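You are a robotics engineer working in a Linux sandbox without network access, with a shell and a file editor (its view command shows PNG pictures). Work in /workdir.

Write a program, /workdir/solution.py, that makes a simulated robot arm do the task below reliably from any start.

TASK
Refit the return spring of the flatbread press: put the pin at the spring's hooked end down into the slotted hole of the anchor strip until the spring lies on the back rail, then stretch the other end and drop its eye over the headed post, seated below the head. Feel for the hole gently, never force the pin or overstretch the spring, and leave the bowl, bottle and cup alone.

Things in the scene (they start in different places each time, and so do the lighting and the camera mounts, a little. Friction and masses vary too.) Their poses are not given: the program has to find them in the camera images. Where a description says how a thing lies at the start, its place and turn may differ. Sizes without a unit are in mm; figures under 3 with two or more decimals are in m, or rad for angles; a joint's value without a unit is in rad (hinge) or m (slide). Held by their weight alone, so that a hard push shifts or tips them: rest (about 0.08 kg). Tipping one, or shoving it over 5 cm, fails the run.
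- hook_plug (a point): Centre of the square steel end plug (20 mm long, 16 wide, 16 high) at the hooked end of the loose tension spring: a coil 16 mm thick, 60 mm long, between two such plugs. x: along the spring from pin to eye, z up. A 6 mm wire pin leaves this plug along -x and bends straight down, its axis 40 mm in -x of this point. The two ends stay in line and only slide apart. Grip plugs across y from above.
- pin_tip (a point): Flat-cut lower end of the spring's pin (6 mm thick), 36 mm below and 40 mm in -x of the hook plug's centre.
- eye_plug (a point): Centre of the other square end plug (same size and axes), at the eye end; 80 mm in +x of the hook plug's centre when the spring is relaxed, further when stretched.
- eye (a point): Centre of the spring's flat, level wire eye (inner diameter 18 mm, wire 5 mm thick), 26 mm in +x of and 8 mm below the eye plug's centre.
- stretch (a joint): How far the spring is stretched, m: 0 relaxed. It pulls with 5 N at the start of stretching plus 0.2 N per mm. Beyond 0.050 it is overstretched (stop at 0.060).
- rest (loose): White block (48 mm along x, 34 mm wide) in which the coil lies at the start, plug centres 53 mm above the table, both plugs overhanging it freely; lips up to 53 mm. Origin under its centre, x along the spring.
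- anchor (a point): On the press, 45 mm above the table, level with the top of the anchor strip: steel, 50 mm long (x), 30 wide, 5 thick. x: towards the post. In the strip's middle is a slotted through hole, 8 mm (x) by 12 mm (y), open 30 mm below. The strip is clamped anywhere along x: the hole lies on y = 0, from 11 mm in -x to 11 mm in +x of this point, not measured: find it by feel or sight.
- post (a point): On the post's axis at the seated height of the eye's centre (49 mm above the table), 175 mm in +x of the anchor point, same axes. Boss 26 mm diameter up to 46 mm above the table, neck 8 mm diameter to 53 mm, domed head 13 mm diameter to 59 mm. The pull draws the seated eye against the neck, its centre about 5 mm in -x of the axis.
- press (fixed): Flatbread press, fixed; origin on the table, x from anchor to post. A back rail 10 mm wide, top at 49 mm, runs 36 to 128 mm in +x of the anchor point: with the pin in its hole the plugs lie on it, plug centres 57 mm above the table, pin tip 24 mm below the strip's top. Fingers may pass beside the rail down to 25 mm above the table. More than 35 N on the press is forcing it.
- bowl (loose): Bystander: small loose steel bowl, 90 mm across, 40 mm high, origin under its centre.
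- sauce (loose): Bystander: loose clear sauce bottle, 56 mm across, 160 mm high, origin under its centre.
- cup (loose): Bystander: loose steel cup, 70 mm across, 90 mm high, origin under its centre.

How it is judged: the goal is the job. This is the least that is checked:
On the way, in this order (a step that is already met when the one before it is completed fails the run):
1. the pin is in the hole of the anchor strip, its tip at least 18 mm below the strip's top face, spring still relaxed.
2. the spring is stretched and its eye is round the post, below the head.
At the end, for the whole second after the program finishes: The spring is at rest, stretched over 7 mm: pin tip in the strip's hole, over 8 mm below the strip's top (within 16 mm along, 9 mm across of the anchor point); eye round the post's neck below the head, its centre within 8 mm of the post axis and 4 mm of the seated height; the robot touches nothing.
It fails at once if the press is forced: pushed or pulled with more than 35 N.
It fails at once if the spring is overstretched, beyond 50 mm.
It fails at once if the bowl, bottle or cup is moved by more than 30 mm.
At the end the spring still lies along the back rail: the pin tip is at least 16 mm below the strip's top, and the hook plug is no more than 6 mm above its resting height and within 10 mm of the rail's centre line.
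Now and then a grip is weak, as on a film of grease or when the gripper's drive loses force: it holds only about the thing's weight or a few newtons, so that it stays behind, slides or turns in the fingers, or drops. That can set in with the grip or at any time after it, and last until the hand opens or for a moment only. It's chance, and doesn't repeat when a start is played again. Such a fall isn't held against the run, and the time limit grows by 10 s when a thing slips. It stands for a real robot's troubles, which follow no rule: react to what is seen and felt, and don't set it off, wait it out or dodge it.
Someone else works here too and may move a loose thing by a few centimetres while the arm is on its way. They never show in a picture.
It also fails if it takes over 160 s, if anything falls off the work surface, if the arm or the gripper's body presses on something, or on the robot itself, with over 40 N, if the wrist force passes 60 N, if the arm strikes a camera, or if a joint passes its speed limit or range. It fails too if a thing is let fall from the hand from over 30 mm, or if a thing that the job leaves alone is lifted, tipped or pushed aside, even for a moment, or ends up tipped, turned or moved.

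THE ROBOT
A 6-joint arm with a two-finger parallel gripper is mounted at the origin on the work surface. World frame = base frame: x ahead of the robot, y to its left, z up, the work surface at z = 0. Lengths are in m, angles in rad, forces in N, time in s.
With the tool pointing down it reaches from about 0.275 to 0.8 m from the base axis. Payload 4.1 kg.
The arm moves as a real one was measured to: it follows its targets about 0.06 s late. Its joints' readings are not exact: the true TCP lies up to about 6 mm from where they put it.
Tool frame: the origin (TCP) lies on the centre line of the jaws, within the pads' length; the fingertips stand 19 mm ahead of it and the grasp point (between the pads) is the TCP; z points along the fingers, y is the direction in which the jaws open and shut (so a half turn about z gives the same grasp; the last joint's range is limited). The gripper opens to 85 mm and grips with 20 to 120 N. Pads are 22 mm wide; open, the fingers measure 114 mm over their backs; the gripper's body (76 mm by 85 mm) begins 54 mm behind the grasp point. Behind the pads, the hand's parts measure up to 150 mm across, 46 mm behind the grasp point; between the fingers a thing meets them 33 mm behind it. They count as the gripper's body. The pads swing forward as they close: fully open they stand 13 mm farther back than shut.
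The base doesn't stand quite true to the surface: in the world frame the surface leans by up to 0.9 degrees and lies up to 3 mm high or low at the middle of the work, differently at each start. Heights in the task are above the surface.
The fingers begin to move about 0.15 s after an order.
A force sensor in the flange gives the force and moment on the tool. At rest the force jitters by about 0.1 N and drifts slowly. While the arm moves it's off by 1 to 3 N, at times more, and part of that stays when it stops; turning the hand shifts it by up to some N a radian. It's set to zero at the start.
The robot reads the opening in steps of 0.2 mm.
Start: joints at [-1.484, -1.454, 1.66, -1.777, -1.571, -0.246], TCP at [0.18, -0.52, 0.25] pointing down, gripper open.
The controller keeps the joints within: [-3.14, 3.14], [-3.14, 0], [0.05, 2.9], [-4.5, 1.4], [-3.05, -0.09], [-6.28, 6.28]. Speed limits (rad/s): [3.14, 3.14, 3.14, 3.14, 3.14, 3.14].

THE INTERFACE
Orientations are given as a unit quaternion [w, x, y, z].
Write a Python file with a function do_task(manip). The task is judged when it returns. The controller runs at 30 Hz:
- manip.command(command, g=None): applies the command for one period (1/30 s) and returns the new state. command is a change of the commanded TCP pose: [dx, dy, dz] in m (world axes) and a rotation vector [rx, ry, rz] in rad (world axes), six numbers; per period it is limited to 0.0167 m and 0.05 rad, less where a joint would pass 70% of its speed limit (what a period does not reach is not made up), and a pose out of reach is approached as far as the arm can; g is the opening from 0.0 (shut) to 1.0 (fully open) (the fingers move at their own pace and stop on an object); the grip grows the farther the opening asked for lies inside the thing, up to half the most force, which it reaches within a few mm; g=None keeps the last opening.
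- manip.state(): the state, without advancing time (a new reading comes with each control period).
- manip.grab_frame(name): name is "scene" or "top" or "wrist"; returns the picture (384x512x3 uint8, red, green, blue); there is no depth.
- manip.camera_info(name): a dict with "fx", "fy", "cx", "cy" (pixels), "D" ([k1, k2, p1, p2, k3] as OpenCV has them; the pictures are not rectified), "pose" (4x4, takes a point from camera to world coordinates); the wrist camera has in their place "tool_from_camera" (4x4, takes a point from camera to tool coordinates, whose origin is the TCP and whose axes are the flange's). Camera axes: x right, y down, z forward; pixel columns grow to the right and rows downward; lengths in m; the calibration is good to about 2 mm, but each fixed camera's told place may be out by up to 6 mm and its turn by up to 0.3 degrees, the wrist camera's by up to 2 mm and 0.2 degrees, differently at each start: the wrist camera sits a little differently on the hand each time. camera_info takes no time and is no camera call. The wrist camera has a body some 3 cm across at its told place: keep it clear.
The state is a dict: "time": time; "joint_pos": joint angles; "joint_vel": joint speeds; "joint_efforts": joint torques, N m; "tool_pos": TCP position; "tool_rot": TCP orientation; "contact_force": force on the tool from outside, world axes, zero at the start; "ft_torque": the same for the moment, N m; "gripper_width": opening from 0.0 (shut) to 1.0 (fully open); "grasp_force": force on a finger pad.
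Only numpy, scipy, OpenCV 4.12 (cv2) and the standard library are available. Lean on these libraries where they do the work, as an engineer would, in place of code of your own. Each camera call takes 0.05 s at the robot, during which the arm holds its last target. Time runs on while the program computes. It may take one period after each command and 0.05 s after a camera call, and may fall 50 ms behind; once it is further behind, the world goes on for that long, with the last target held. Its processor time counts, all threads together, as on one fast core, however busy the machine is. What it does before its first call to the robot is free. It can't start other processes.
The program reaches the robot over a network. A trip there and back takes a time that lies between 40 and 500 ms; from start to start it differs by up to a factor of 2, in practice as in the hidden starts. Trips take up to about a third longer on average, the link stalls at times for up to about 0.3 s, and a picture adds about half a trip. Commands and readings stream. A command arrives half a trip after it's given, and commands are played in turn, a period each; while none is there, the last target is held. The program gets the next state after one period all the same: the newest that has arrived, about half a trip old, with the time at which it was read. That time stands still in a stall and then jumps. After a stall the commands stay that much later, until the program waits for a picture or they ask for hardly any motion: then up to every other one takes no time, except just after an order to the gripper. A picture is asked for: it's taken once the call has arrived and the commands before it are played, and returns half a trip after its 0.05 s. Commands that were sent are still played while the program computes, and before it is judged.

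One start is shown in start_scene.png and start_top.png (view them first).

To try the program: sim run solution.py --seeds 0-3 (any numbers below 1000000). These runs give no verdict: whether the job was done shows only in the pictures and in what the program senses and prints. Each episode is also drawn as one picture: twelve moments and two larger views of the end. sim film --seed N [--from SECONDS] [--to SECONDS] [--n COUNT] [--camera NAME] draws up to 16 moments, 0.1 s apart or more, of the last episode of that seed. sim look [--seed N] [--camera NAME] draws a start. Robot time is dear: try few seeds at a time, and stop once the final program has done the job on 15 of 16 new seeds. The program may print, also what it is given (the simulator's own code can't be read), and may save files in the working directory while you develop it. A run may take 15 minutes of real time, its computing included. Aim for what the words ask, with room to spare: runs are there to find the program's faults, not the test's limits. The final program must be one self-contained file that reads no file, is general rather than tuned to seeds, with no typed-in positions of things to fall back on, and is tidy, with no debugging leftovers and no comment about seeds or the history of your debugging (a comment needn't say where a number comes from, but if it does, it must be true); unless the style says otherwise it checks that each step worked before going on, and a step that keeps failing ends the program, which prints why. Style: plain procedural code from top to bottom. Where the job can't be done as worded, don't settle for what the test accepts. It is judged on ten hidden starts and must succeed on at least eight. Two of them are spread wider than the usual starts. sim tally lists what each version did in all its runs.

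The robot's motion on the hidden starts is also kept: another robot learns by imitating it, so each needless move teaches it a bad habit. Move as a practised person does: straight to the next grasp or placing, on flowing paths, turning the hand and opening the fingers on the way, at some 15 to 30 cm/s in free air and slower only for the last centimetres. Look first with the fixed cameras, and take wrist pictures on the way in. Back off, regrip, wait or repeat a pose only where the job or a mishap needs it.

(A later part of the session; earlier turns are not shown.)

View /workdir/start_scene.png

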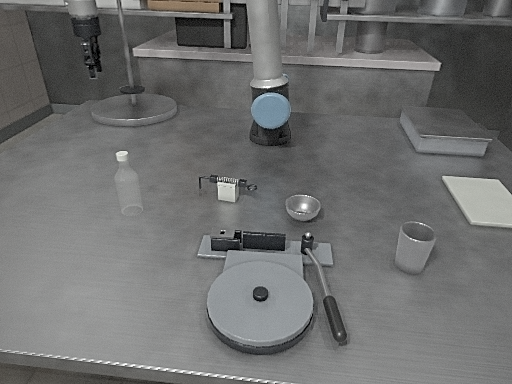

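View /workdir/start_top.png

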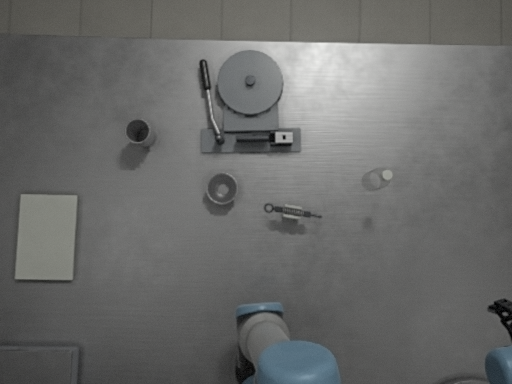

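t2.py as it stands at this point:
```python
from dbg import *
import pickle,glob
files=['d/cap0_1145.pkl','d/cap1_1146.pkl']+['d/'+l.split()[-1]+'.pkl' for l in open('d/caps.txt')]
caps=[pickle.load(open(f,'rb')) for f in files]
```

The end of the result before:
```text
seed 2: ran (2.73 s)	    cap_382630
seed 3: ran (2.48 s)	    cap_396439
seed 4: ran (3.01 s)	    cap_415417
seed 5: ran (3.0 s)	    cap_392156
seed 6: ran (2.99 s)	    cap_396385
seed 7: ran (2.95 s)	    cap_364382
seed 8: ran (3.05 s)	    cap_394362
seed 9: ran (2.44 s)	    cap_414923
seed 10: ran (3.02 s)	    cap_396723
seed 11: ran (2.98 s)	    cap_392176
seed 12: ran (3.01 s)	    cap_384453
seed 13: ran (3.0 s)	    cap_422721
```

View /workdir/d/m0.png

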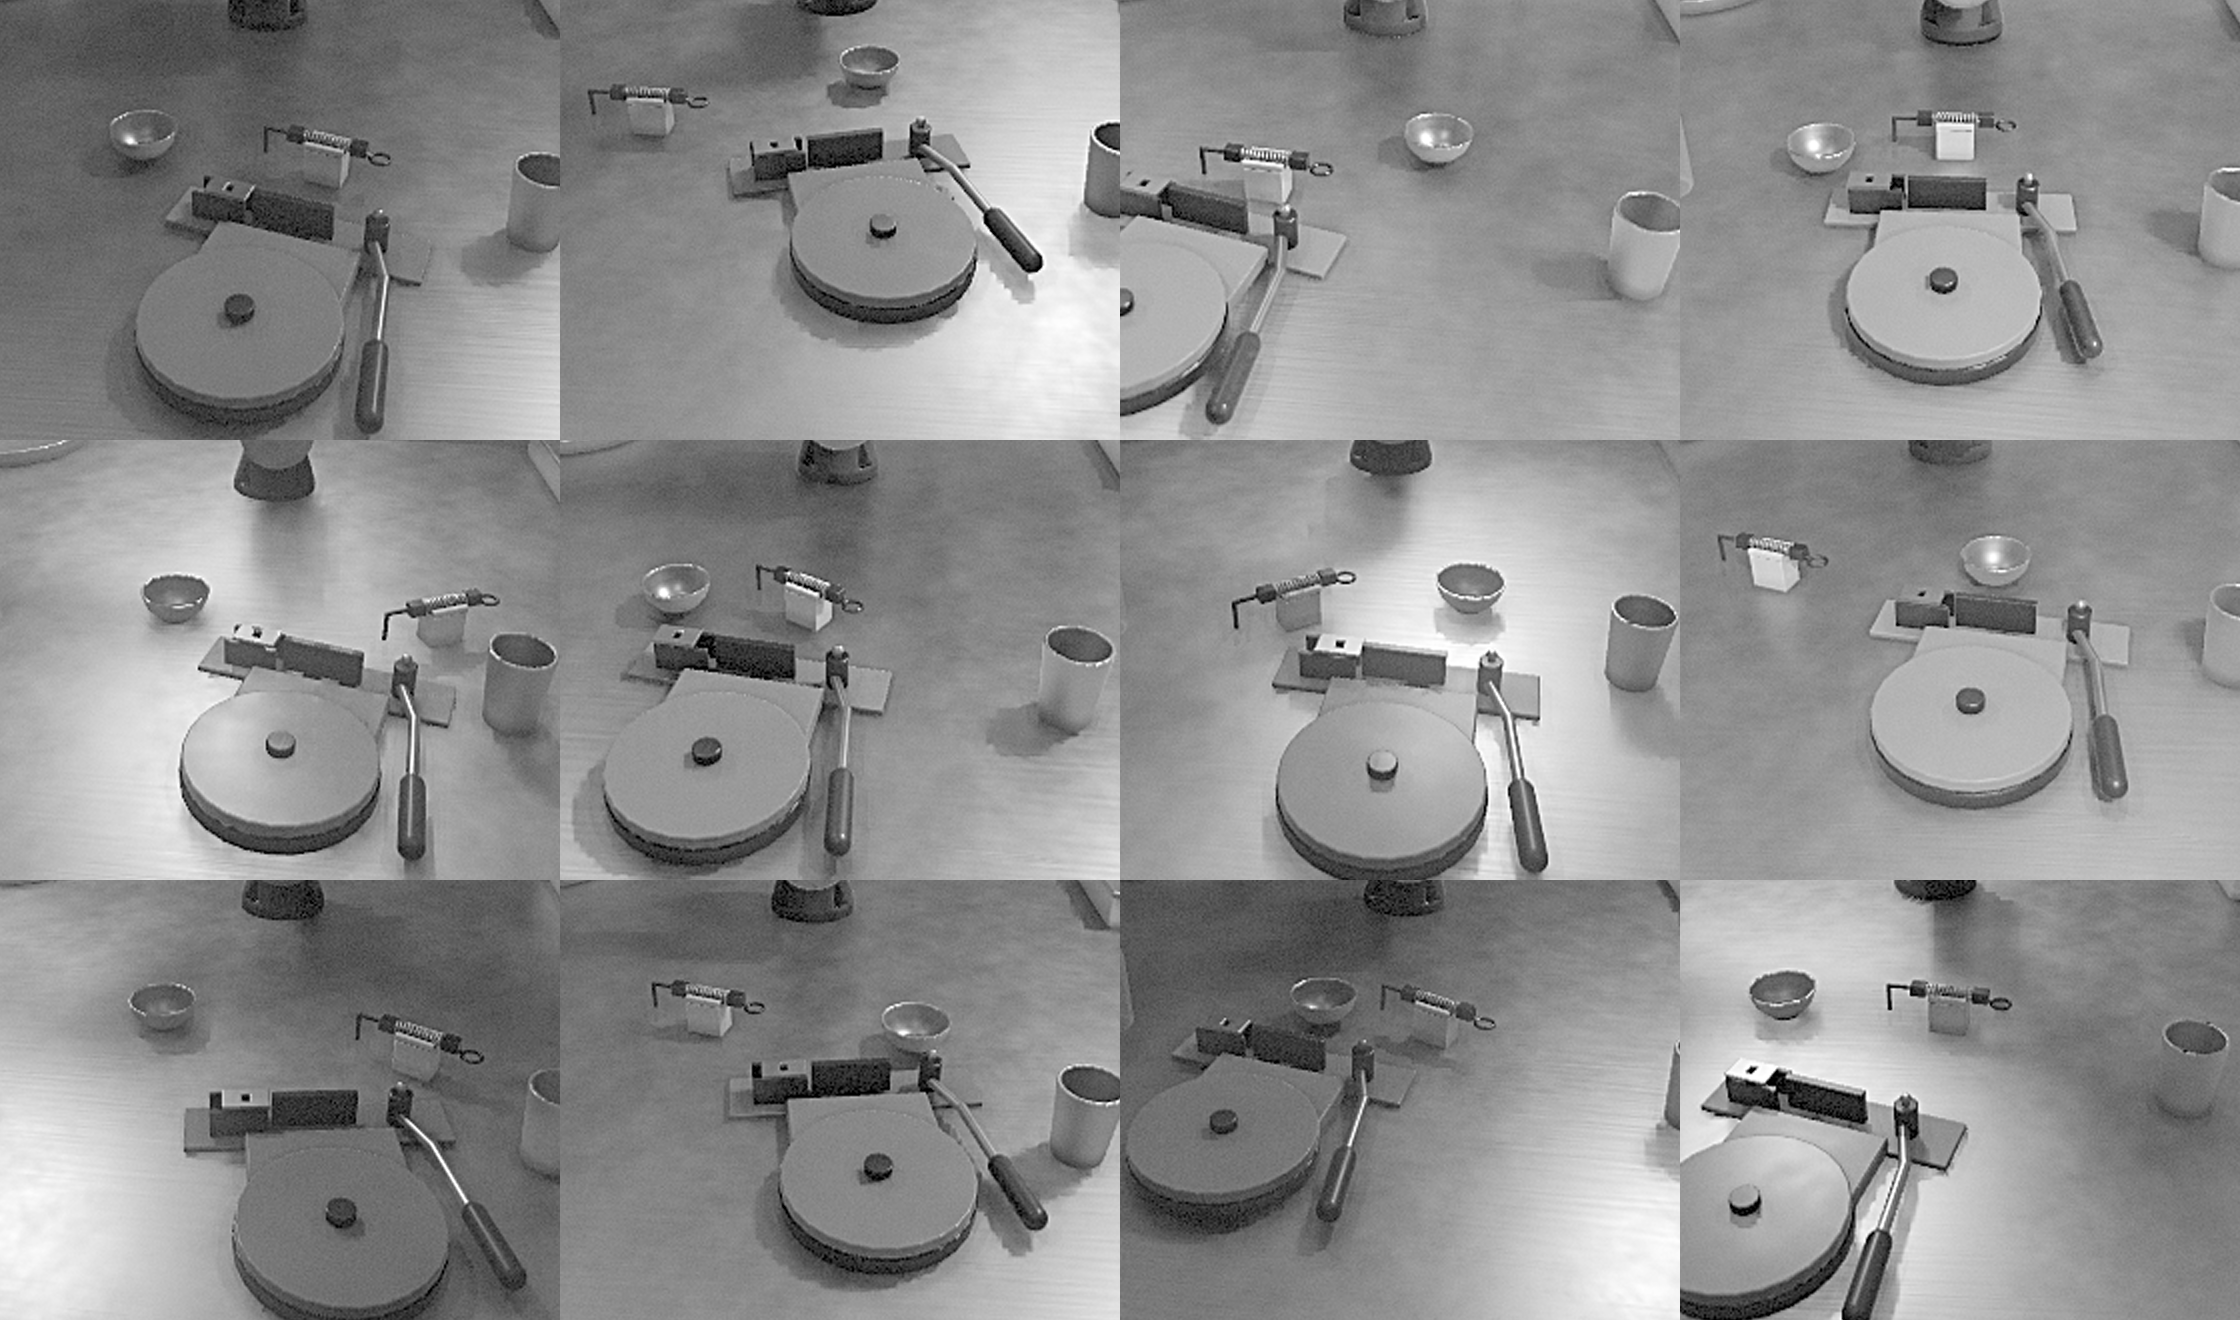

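```bash
cd /workdir; cat > t3.py <<'E'
from t2 import *
def ortho(v,T,z,x0,x1,y0,y1,res):
    gx,gy=np.meshgrid(np.arange(x0,x1,res),np.arange(y0,y1,res))
    im=cv2.remap(v['grey'],project(v,apply(T,np.dstack([gx,gy,gx*0+z])*MM)).astype(np.float32),None,cv2.INTER_CUBIC)
    return im
def label(im,x0,y0,res,st):
    im=cv2.cvtColor((255*(np.clip(im,0,None)/im.max())**.7).astype(np.uint8),cv2.COLOR_GRAY2BGR)
    for x in range(-300,400,st):
        c=int((x-x0)/res); cv2.line(im,(c,0),(c,8),(0,255,255)); cv2.putText(im,str(x),(c+2,18),0,.35,(0,255,255))
        r=int((x-y0)/res); cv2.line(im,(0,r),(8,r),(0,255,255)); cv2.putText(im,str(x),(10,r+4),0,.35,(0,255,255))
        for y in range(-300,400,st): cv2.circle(im,(c,int((y-y0)/res)),1,(0,0,255),-1)
    return im
if __name__=='__main__':
  o=[]
  for sd,(hole,yaw,h) in enumerate([((.611,-.006),72.8,.007),((.54,-.028),105.3,-.004)]):
    pics,log=pickle.load(open(f'd/ex1_{sd}.pkl','rb'))
    vs=[make_view(p[0],p[2],hand_of(p[1]),p[1]['gripper_width']) for p in pics]
    T=frame(np.r_[hole,0],turn(Z,np.radians(yaw)))@frame(-h*X)
    r=search(PRESS,vs[3],[T@frame(0*X,turn(Z,a)) for a in np.radians([-2,0,2])],[h],apply(T,.07*X),(.02,.02),.0015,.047)
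    L=np.array([.004,.004,.005,.01,.01,.03,.005])
    for k in (3,4,5):
        f=fit(PRESS,[vs[k]],r[0][1],h,L,[6,3,1.5]); print(k,desc(f[0]),f[1:],apply(f[0],f[1]*X+.045*Z)*1e3)
    f=fit(PRESS,vs[3:7],r[0][1],h,L,[6,3,1.5]); print('all',desc(f[0]),f[1:],apply(f[0],f[1]*X+.045*Z)*1e3)
    o+=[label(ortho(vs[5],f[0],40,-70,130,-50,50,.2),-70,-50,.2,10),label(ortho(vs[3],f[0],40,-30,170,-200,-100,.2),-30,-200,.2,10)]
    for k in (0,1,2):
        v=vs[k]; c=apply(hand_of(pics[k][1]),np.zeros(3))*[1,1,0]; y=yaw_of(hand_of(pics[k][1]))+np.pi
        r=search(SPRING+REST,v,[frame(c+.053*Z,turn(Z,y+a)) for a in np.radians(np.arange(-12,13,3))],[0],c,(.06,.06),.002,.053)
        g=fit(SPRING,[v],r[0][1],0,np.array([.004,.004,.005,.01,.01,.03,1e-5]),[6,3,1.5]); print('  spring',r[0][0],desc(g[0]),g[2])
        cv2.imwrite(f'd/s{sd}{k}.png',draw(v,[(SPRING+REST,g[0],0)],3)[:,500:1000])
  d=caps[3]; v=make_view(d['top'],d['top_i']); c=np.array([.55,0,0])
  P=search(PRESS,v,[frame(c,turn(Z,a)) for a in np.radians(np.arange(45,136,3))],[-.007,0,.007],c,(.15,.3),.003,.047)
  p=fit(PRESS,[v],P[0][1],P[0][2],np.array([.005,.005,1e-4,1e-4,1e-4,.05,.01]),[2,1.5,1]); print(desc(p[0]),p[1])
  s=make_view(d['scene'],d['scene_i']); q=fit(PRESS[2:4],[s],p[0],p[1],np.array([.005,.005,1e-4,1e-4,1e-4,.05,.01]),[4,2,1]); print(desc(q[0]),q[1])
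  o+=[label(ortho(v,p[0],50,-150,350,-300,50,.5),-150,-300,.5,25)[:700],label(ortho(s,q[0],50,-150,350,-300,50,.5),-150,-300,.5,25)[:700]]
  cv2.imwrite('d/m0.png',np.vstack([np.hstack(o[i:i+2]) for i in (0,2,4)]))
  cv2.imwrite('d/m1.png',np.hstack([cv2.imread(f'd/s{a}.png') for a in ('01','02','11','12')]))
E
python t3.py
```

View /workdir/d/m0.png

View /workdir/d/m1.png

```text
3 [609.42 -10.45   5.27] rpy [-0.73  0.12 74.4 ] (np.float64(0.010337468173096142), np.float64(0.8507462686567164)) [ 6.11669928e+02 -2.48835389e-01  5.02487082e+01]
4 [610.84  -5.94   4.48] rpy [-0.32  0.22 74.6 ] (np.float64(0.005536516557835051), np.float64(0.792)) [ 6.12115840e+02 -3.69521101e-01  4.94587391e+01]
5 [609.99  -5.55   5.48] rpy [-6.000e-02  4.300e-01  7.468e+01] (np.float64(0.004828936783439193), np.float64(0.9135135135135135)) [ 6.11310453e+02 -5.55540484e-01  5.04418452e+01]
all [610.68  -7.86   3.92] rpy [-1.3  -0.18 74.1 ] (np.float64(0.0077217816236660455), np.float64(0.6252771618625277)) [ 6.11779855e+02 -2.87975224e-01  4.89294297e+01]
  spring 0.8336950540542603 [529.99 146.83  55.79] rpy [-0.11 -0.45 71.82] 0.8933333333333333
  spring 0.8421532511711121 [530.37 146.56  56.59] rpy [-0.14 -0.48 71.88] 0.8586206896551725
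  spring 0.7968935966491699 [531.11 146.46  55.99] rpy [-4.000e-02 -8.600e-01  7.193e+01] 0.8863636363636364
3 [544.93 -25.7    1.04] rpy [  0.49   0.32 106.54] (np.float64(-0.0037454327058494027), np.float64(0.803030303030303)) [546.28798388 -28.94601771  46.05749944]
4 [545.42 -25.56   2.64] rpy [  0.69   0.67 106.54] (np.float64(-0.004550116662290703), np.float64(0.8377358490566038)) [547.08063493 -29.25823077  47.68639873]
5 [544.65 -24.46   0.94] rpy [  0.53   0.32 106.6 ] (np.float64(-0.005398439457948851), np.float64(0.7791164658634538)) [546.51797661 -29.27201358  45.96295296]
all [ 5.4546e+02 -2.5230e+01  2.2000e-01] rpy [6.0000e-02 3.4000e-01 1.0621e+02] (np.float64(-0.004265313734349246), np.float64(0.5634765625)) [546.62215641 -29.05486713  45.24781618]
  spring 0.8260793685913086 [ 454.27 -166.66   53.1 ] rpy [-0.11  0.1  88.4 ] 0.8896321070234113
  spring 0.8218986988067627 [ 454.92 -167.12   53.19] rpy [-4.000e-02 -3.000e-01  8.845e+01] 0.803448275862069
  spring 0.7737137079238892 [ 455.64 -167.     52.22] rpy [ 2.00e-02 -5.20e-01  8.85e+01] 0.7475247524752475
[563.82 -58.6   -0.  ] rpy [ 0.    0.   92.61] -0.008119404306229872
[ 5.7036e+02 -5.4520e+01 -1.0000e-02] rpy [ 0.    0.   92.47] -0.008119404306229872
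```

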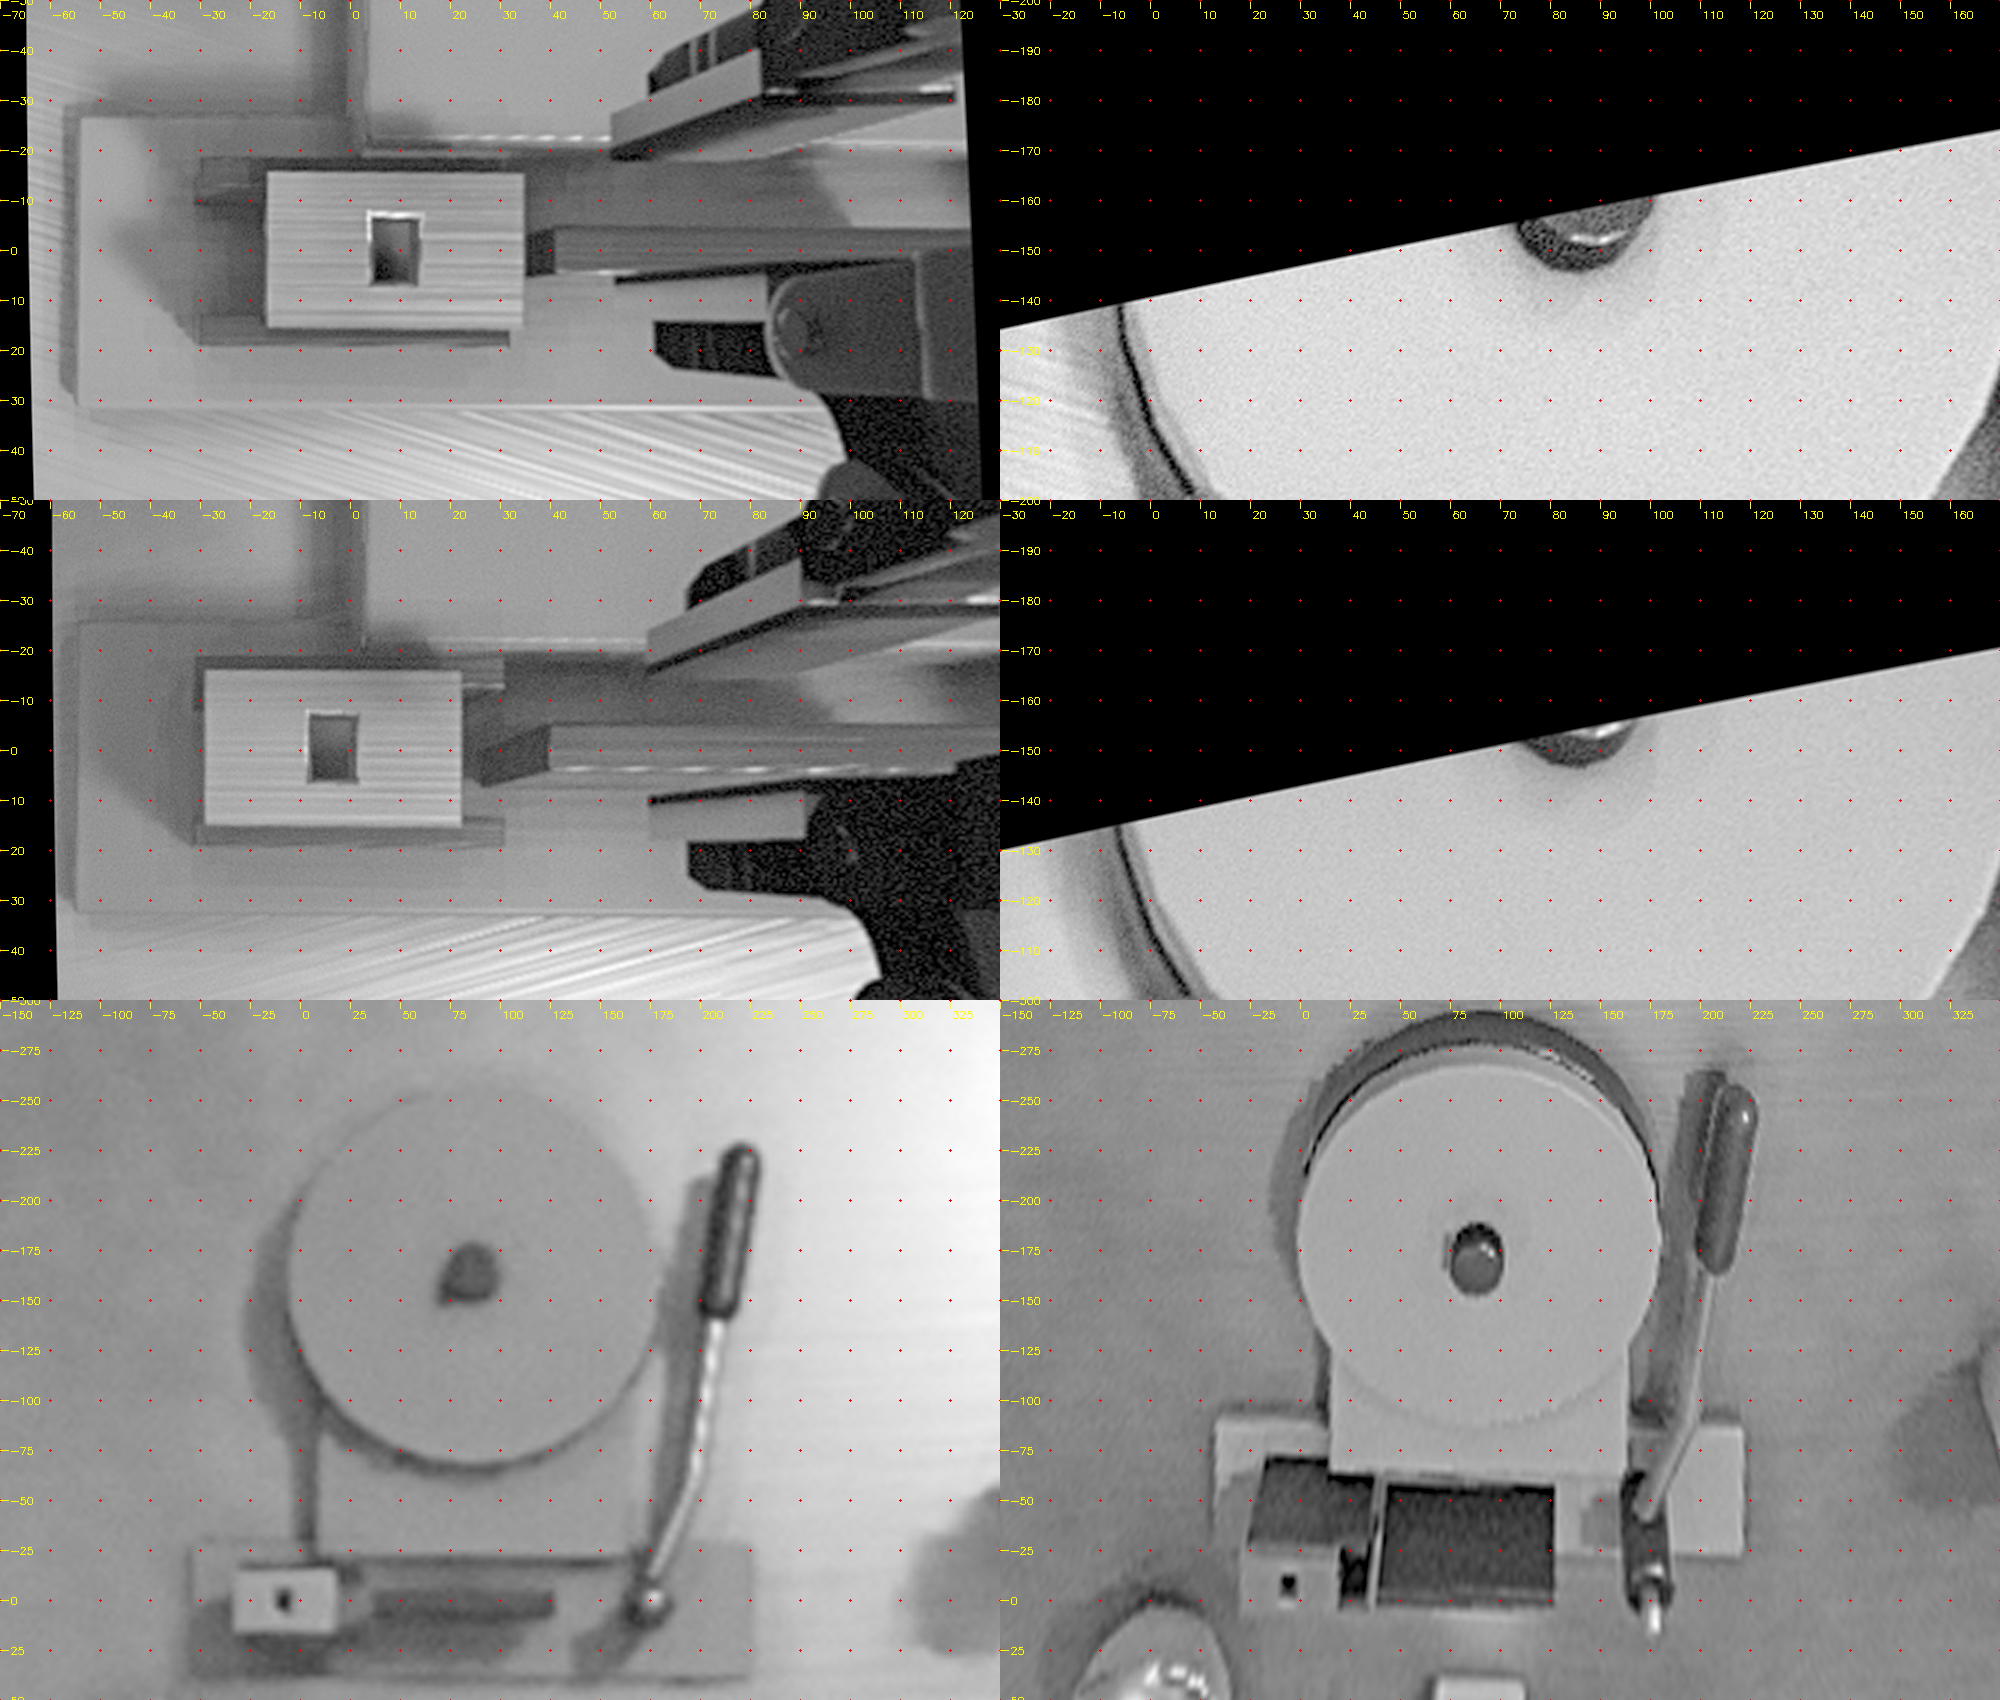

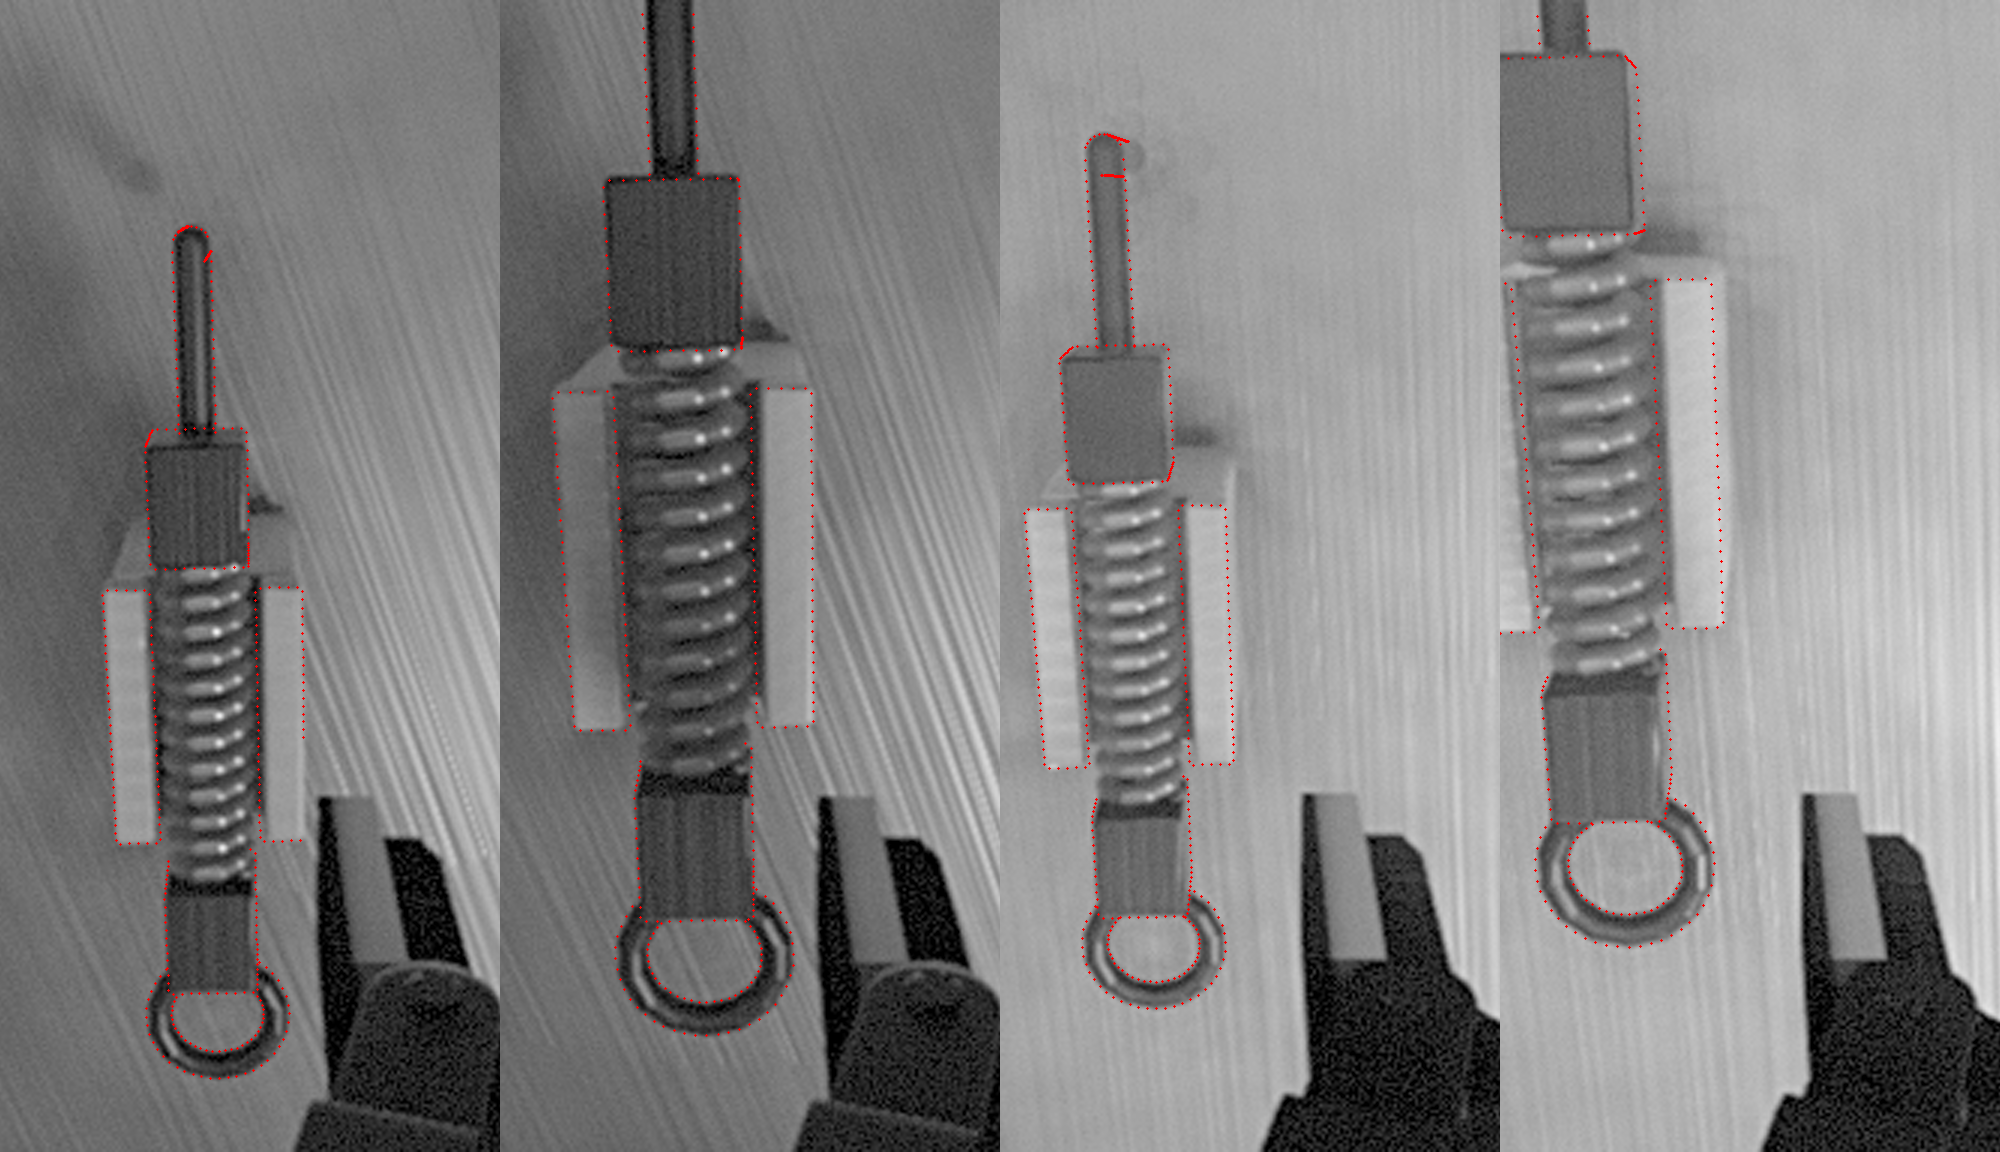

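```bash
cd /workdir; cat > t4.py <<'E'
from t2 import *
STRIP=[PRESS[0],PRESS[1]]
for sd,(hole,yaw,sp,sy) in enumerate([((.6118,-.0003,.005),74.5,(.5304,.1466,.056),71.9),((.5466,-.029,.001),106.5,(.455,-.167,.053),88.4)]):
    pics,log=pickle.load(open(f'd/ex1_{sd}.pkl','rb'))
    vs=[make_view(p[0],p[2],hand_of(p[1]),p[1]['gripper_width']) for p in pics]
    obs=[]
    for k,v in enumerate(vs):
        if k in (3,4,5) or (k==0 and sd==0):
            f=fit(STRIP,[v],frame(hole,turn(Z,np.radians(yaw))),0,np.array([.004,.004,.005,.003,.003,.03,1e-6]),[6,3,1.5])
            pt=apply(f[0],.045*Z); obs.append((0,k,pt)); print('strip',k,desc(f[0]),np.round(pt*1e3,2),f[2])
        if k<3 or (k==3 and sd==0):
            f=fit(SPRING,[v],frame(sp,turn(Z,np.radians(sy))),0,np.array([.004,.004,.005,.003,.003,.03,1e-6]),[6,3,1.5])
            pt=apply(f[0],-.04*X); obs.append((1,k,pt)); print('spring',k,desc(f[0]),np.round(pt*1e3,2),f[2])
    def res(q):
        return np.concatenate([(apply(vs[k]['pose'],Rotation.from_rotvec(vs[k]['pose'][:3,:3].T@hand_of(pics[k][1])[:3,:3]@q[:3]).apply(apply(np.linalg.inv(vs[k]['pose']),pt)))-q[3+3*o:6+3*o])*[1,1,.3] for o,k,pt in obs])*1e3
    r=least_squares(res,np.zeros(9)); print('rot deg (tool)',np.degrees(r.x[:3]).round(2),'\n',r.fun.reshape(-1,3).round(2))
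    d=caps[sd]; v=make_view(d['top'],d['top_i']); print('top',desc(fit(SPRING+REST,[v],frame(np.array(sp)+[0,.0,0],turn(Z,np.radians(sy))),0,np.array([.01,.01,1e-4,1e-4,1e-4,.05,1e-5]),[4,2,1.5,1])[0]))
E
python t4.py
```

```text
strip 0 [610.8    1.43   5.88] rpy [-4.000e-02  1.000e-02  7.437e+01] [610.77   1.44  50.88] 0.9772727272727273
spring 0 [529.94 146.74  56.23] rpy [-0.000e+00 -6.000e-02  7.181e+01] [517.46 108.74  56.18] 0.8926174496644296
spring 1 [530.36 146.55  56.84] rpy [-2.000e-02 -1.100e-01  7.186e+01] [517.9  108.54  56.76] 0.8689655172413793
spring 2 [530.96 146.22  56.94] rpy [-4.000e-02 -1.000e-01  7.191e+01] [518.54 108.2   56.87] 0.8486238532110092
strip 3 [ 6.1159e+02 -2.7000e-01  5.9900e+00] rpy [-1.00e-02  1.00e-02  7.45e+01] [ 6.1158e+02 -2.6000e-01  5.0990e+01] 1.0
spring 3 [528.24 145.64  54.23] rpy [3.000e-02 0.000e+00 7.196e+01] [515.85 107.61  54.23] 0.9432989690721649
strip 4 [ 6.1206e+02 -3.6000e-01  5.0800e+00] rpy [-1.000e-02  1.000e-02  7.441e+01] [ 6.1205e+02 -3.5000e-01  5.0080e+01] 0.8939393939393939
strip 5 [ 6.1135e+02 -5.9000e-01  5.4300e+00] rpy [-1.000e-02  4.000e-02  7.449e+01] [ 6.1135e+02 -5.5000e-01  5.0430e+01] 0.9090909090909091
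rot deg (tool) [0.5  0.05 0.68] 
 [[-0.57  0.11  0.31]
 [ 0.53 -0.16  0.12]
 [ 0.23 -0.03  0.3 ]
 [ 0.1  -0.07  0.34]
 [ 0.43 -0.06  0.04]
 [-0.86  0.26 -0.77]
 [ 0.27  0.12 -0.23]
 [-0.13 -0.17 -0.13]]
top [532.92 141.16  56.  ] rpy [-0.   -0.   70.57]
spring 0 [ 454.28 -166.69   53.11] rpy [-1.000e-02  3.000e-02  8.839e+01] [ 453.16 -206.67   53.13] 0.8862876254180602
spring 1 [ 454.9  -167.09   53.32] rpy [-0.00e+00 -4.00e-02  8.84e+01] [ 453.79 -207.07   53.3 ] 0.7965517241379311
spring 2 [ 455.53 -167.05   52.69] rpy [ 1.000e-02 -4.000e-02  8.843e+01] [ 454.43 -207.03   52.66] 0.7772277227722773
strip 3 [546.27 -28.95   1.45] rpy [-1.0000e-02 -0.0000e+00  1.0656e+02] [546.26 -28.95  46.45] 0.9848484848484849
strip 4 [547.07 -29.29   2.71] rpy [  0.    -0.   106.63] [547.07 -29.29  47.71] 0.8640776699029126
strip 5 [546.55 -29.27   0.74] rpy [-2.0000e-02  3.0000e-02  1.0657e+02] [546.53 -29.25  45.74] 0.8712121212121212
rot deg (tool) [0.38 0.2  0.65] 
 [[ 0.02 -0.02  0.01]
 [ 0.02 -0.1   0.07]
 [-0.04  0.11 -0.08]
 [-0.07  0.08 -0.04]
 [ 0.14 -0.13  0.34]
 [-0.07  0.04 -0.29]]
top [ 449.56 -164.92   53.  ] rpy [-0.   -0.   87.26]
```

```bash
cd /workdir; python - <<'E'
s=open('vis.py').read()
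a=s.index('PRESS = ['); b=s.index('def frame')
s=s[:a]+'''STRIP = [  # origin on the table under the anchor point, as for the rest of the press
    ("face", ((-25, -15, 45), (25, 15, 45)), -1, 1),
    ("face", ((-4, -6, 45), (4, 6, 45)), 1, 1),
]
RAIL = [("box", ((36, -5, 10), (128, 5, 49)), 1, 0)]
KNOB = [("drum", ((85, -164, 37), 13, 11), 1, 0)]
PRESS_FROM_ABOVE = STRIP + RAIL + KNOB + [
    ("drum", ((175, 0, 46), 13, 0), 1, 0),
    ("drum", ((175, 0, 55), 6, 0), -1, 0),
]
PRESS_FROM_FRONT = STRIP[1:] + RAIL + KNOB + [
    ("box", ((-30, -18, 10), (30, -12, 40)), 1, 0),
    ("rod", ((175, 0, 10), (175, 0, 46), 13), 1, 0),
    ("screen", ((5, -100, 0), (165, -22, 20)), 0, 0),
]


'''+s[b:]
s=s.replace("0.04 ** 2","0.07 ** 2")
open('vis.py','w').write(s)
E
cat > t5.py <<'E'
from t2 import *
import time
cv2.setNumThreads(1)
o=[]
L=np.array([.005,.005,1e-4,1e-4,1e-4,.05,.01])
for k,d in enumerate(caps):
    v=make_view(d['top'],d['top_i']); w=make_view(d['scene'],d['scene_i']); c=np.array([.55,0,0])
    t=time.time()
    P=search(PRESS_FROM_ABOVE,v,[frame(c,turn(Z,a)) for a in np.radians(np.arange(45,136,2))],[-.008,0,.008],c,(.15,.3),.003,.047)
    p=fit(PRESS_FROM_ABOVE,[v],P[0][1],P[0][2],L,[2,1.5,1])
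    Q=search(PRESS_FROM_FRONT,w,[p[0]@frame(0*X,turn(Z,a)) for a in np.radians(np.arange(-4,5,1))],[p[1]],apply(p[0],np.array([.08,-.08,0])),(.01,.01),.002,.04)
    q=fit(PRESS_FROM_FRONT,[w],Q[0][1],p[1],L*[1,1,30,30,30,1,1],[3,2,1.5,1])
    S=search(SPRING+REST,v,[frame(c+.053*Z,turn(Z,a)) for a in np.radians(np.arange(0,360,5))],[0],c,(.15,.3),.003,.053)
    def second(L): return next(f[0] for f in L if np.linalg.norm(f[1][:3,3]-L[0][1][:3,3])>.02)
    print(k,'%.2f %.2f| %.2f %.2f'%(P[0][0],second(P+[(0,np.eye(4))]),S[0][0],second(S)),desc(p[0]),'%.1f %.2f'%(p[1]*1e3,p[2]),desc(q[0]),'%.1f %.2f'%(q[1]*1e3,q[2]),'%.2f'%(time.time()-t))
    for vv,sh,r in ((v,PRESS_FROM_ABOVE,p),(w,PRESS_FROM_FRONT,q)):
        u=(project(vv,apply(r[0],np.array([.08,0,.03])))*4).astype(int)
        o.append(np.pad(draw(vv,[(sh,r[0],r[1])],4),((300,300),(300,300),(0,0)))[u[1]+180:u[1]+420,u[0]+50:u[0]+550])
cv2.imwrite('d/m0.png',grid(o,4))
E
python t5.py
```

View /workdir/d/m0.png

```text
0 0.67 0.37| 0.60 0.48 [609.84 -13.64   0.  ] rpy [-0.   -0.   73.53] 7.4 0.86 [609.54 -14.86   5.65] rpy [ 0.1  -0.   73.81] 8.0 0.84 2.43
1 0.53 0.37| 0.54 0.42 [544.09 -39.1   -0.  ] rpy [-0.    0.   96.75] 11.4 0.64 [556.11 -31.02  -1.02] rpy [ 7.0000e-02 -0.0000e+00  1.0563e+02] 13.7 0.86 1.77
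2 0.77 0.36| 0.54 0.46 [ 604.15 -222.7     0.  ] rpy [ 0.   -0.   75.88] 4.4 0.90 [ 6.0394e+02 -2.1992e+02 -3.6000e-01] rpy [ 1.600e-01 -2.000e-02  7.676e+01] 4.4 0.93 1.74
3 0.74 0.34| 0.61 0.45 [563.92 -59.01   0.  ] rpy [-0.    0.   92.92] -7.7 0.99 [568.8  -54.39  -2.12] rpy [-1.400e-01 -3.000e-02  9.341e+01] -7.9 0.97 1.67
4 0.77 0.44| 0.58 0.43 [571.68  20.22   0.  ] rpy [ 0.   -0.   75.75] 4.7 0.97 [571.8   21.01   2.13] rpy [4.000e-02 5.000e-02 7.588e+01] -0.0 0.78 1.79
5 0.59 0.46| 0.62 0.48 [ 617.05 -126.87   -0.  ] rpy [ 0.  -0.  82.5] -8.6 0.89 [ 626.57 -128.31    2.06] rpy [ 1.300e-01 -1.000e-02  8.328e+01] -8.5 0.79 1.69
6 0.69 0.36| 0.61 0.41 [635.58 -13.97   0.  ] rpy [ 0.   -0.   86.04] 10.9 0.91 [638.72 -16.07   2.4 ] rpy [ 3.000e-02 -2.000e-02  8.638e+01] 10.9 0.88 1.72
7 0.69 0.40| 0.62 0.49 [546.21  -2.86   0.  ] rpy [ 0.   -0.   81.21] -2.5 0.88 [547.08   2.59   2.71] rpy [ 1.300e-01 -4.000e-02  8.086e+01] -3.4 0.93 1.72
8 0.59 0.44| 0.58 0.47 [651.72   6.33   0.  ] rpy [ -0.     0.   101.86] 11.0 0.79 [ 6.6338e+02  1.1830e+01 -2.5000e-01] rpy [1.400e-01 6.000e-02 1.001e+02] 8.5 0.89 1.92
9 0.81 0.37| 0.63 0.47 [578.18   7.41   0.  ] rpy [ 0.   -0.   99.65] 6.9 0.93 [576.73   6.62   1.54] rpy [1.20e-01 1.00e-02 9.97e+01] 5.9 0.82 1.72
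10 0.54 0.42| 0.57 0.46 [ 543.88 -171.72   -0.  ] rpy [ 0.   -0.   78.38] 1.1 0.82 [ 551.86 -168.99   -2.53] rpy [2.000e-02 1.000e-01 7.804e+01] -0.9 0.80 1.69
11 0.52 0.41| 0.54 0.43 [ 618.77 -165.26    0.  ] rpy [-0.   -0.   77.58] 5.9 0.54 [ 6.3036e+02 -1.5878e+02 -3.0000e-01] rpy [6.000e-02 5.000e-02 7.418e+01] -7.5 0.91 1.69
12 0.70 0.37| 0.55 0.41 [623.75  16.12   0.  ] rpy [ 0.   -0.   79.19] -3.6 0.88 [629.11  10.62  -1.44] rpy [-5.000e-02  8.000e-02  7.944e+01] -2.8 0.89 1.73
13 0.64 0.35| 0.45 0.38 [ 652.24 -153.2     0.  ] rpy [ 0.    0.   81.67] -8.4 0.93 [ 6.4921e+02 -1.5605e+02  6.1000e-01] rpy [1.600e-01 3.000e-02 8.238e+01] -7.7 0.89 1.71
```

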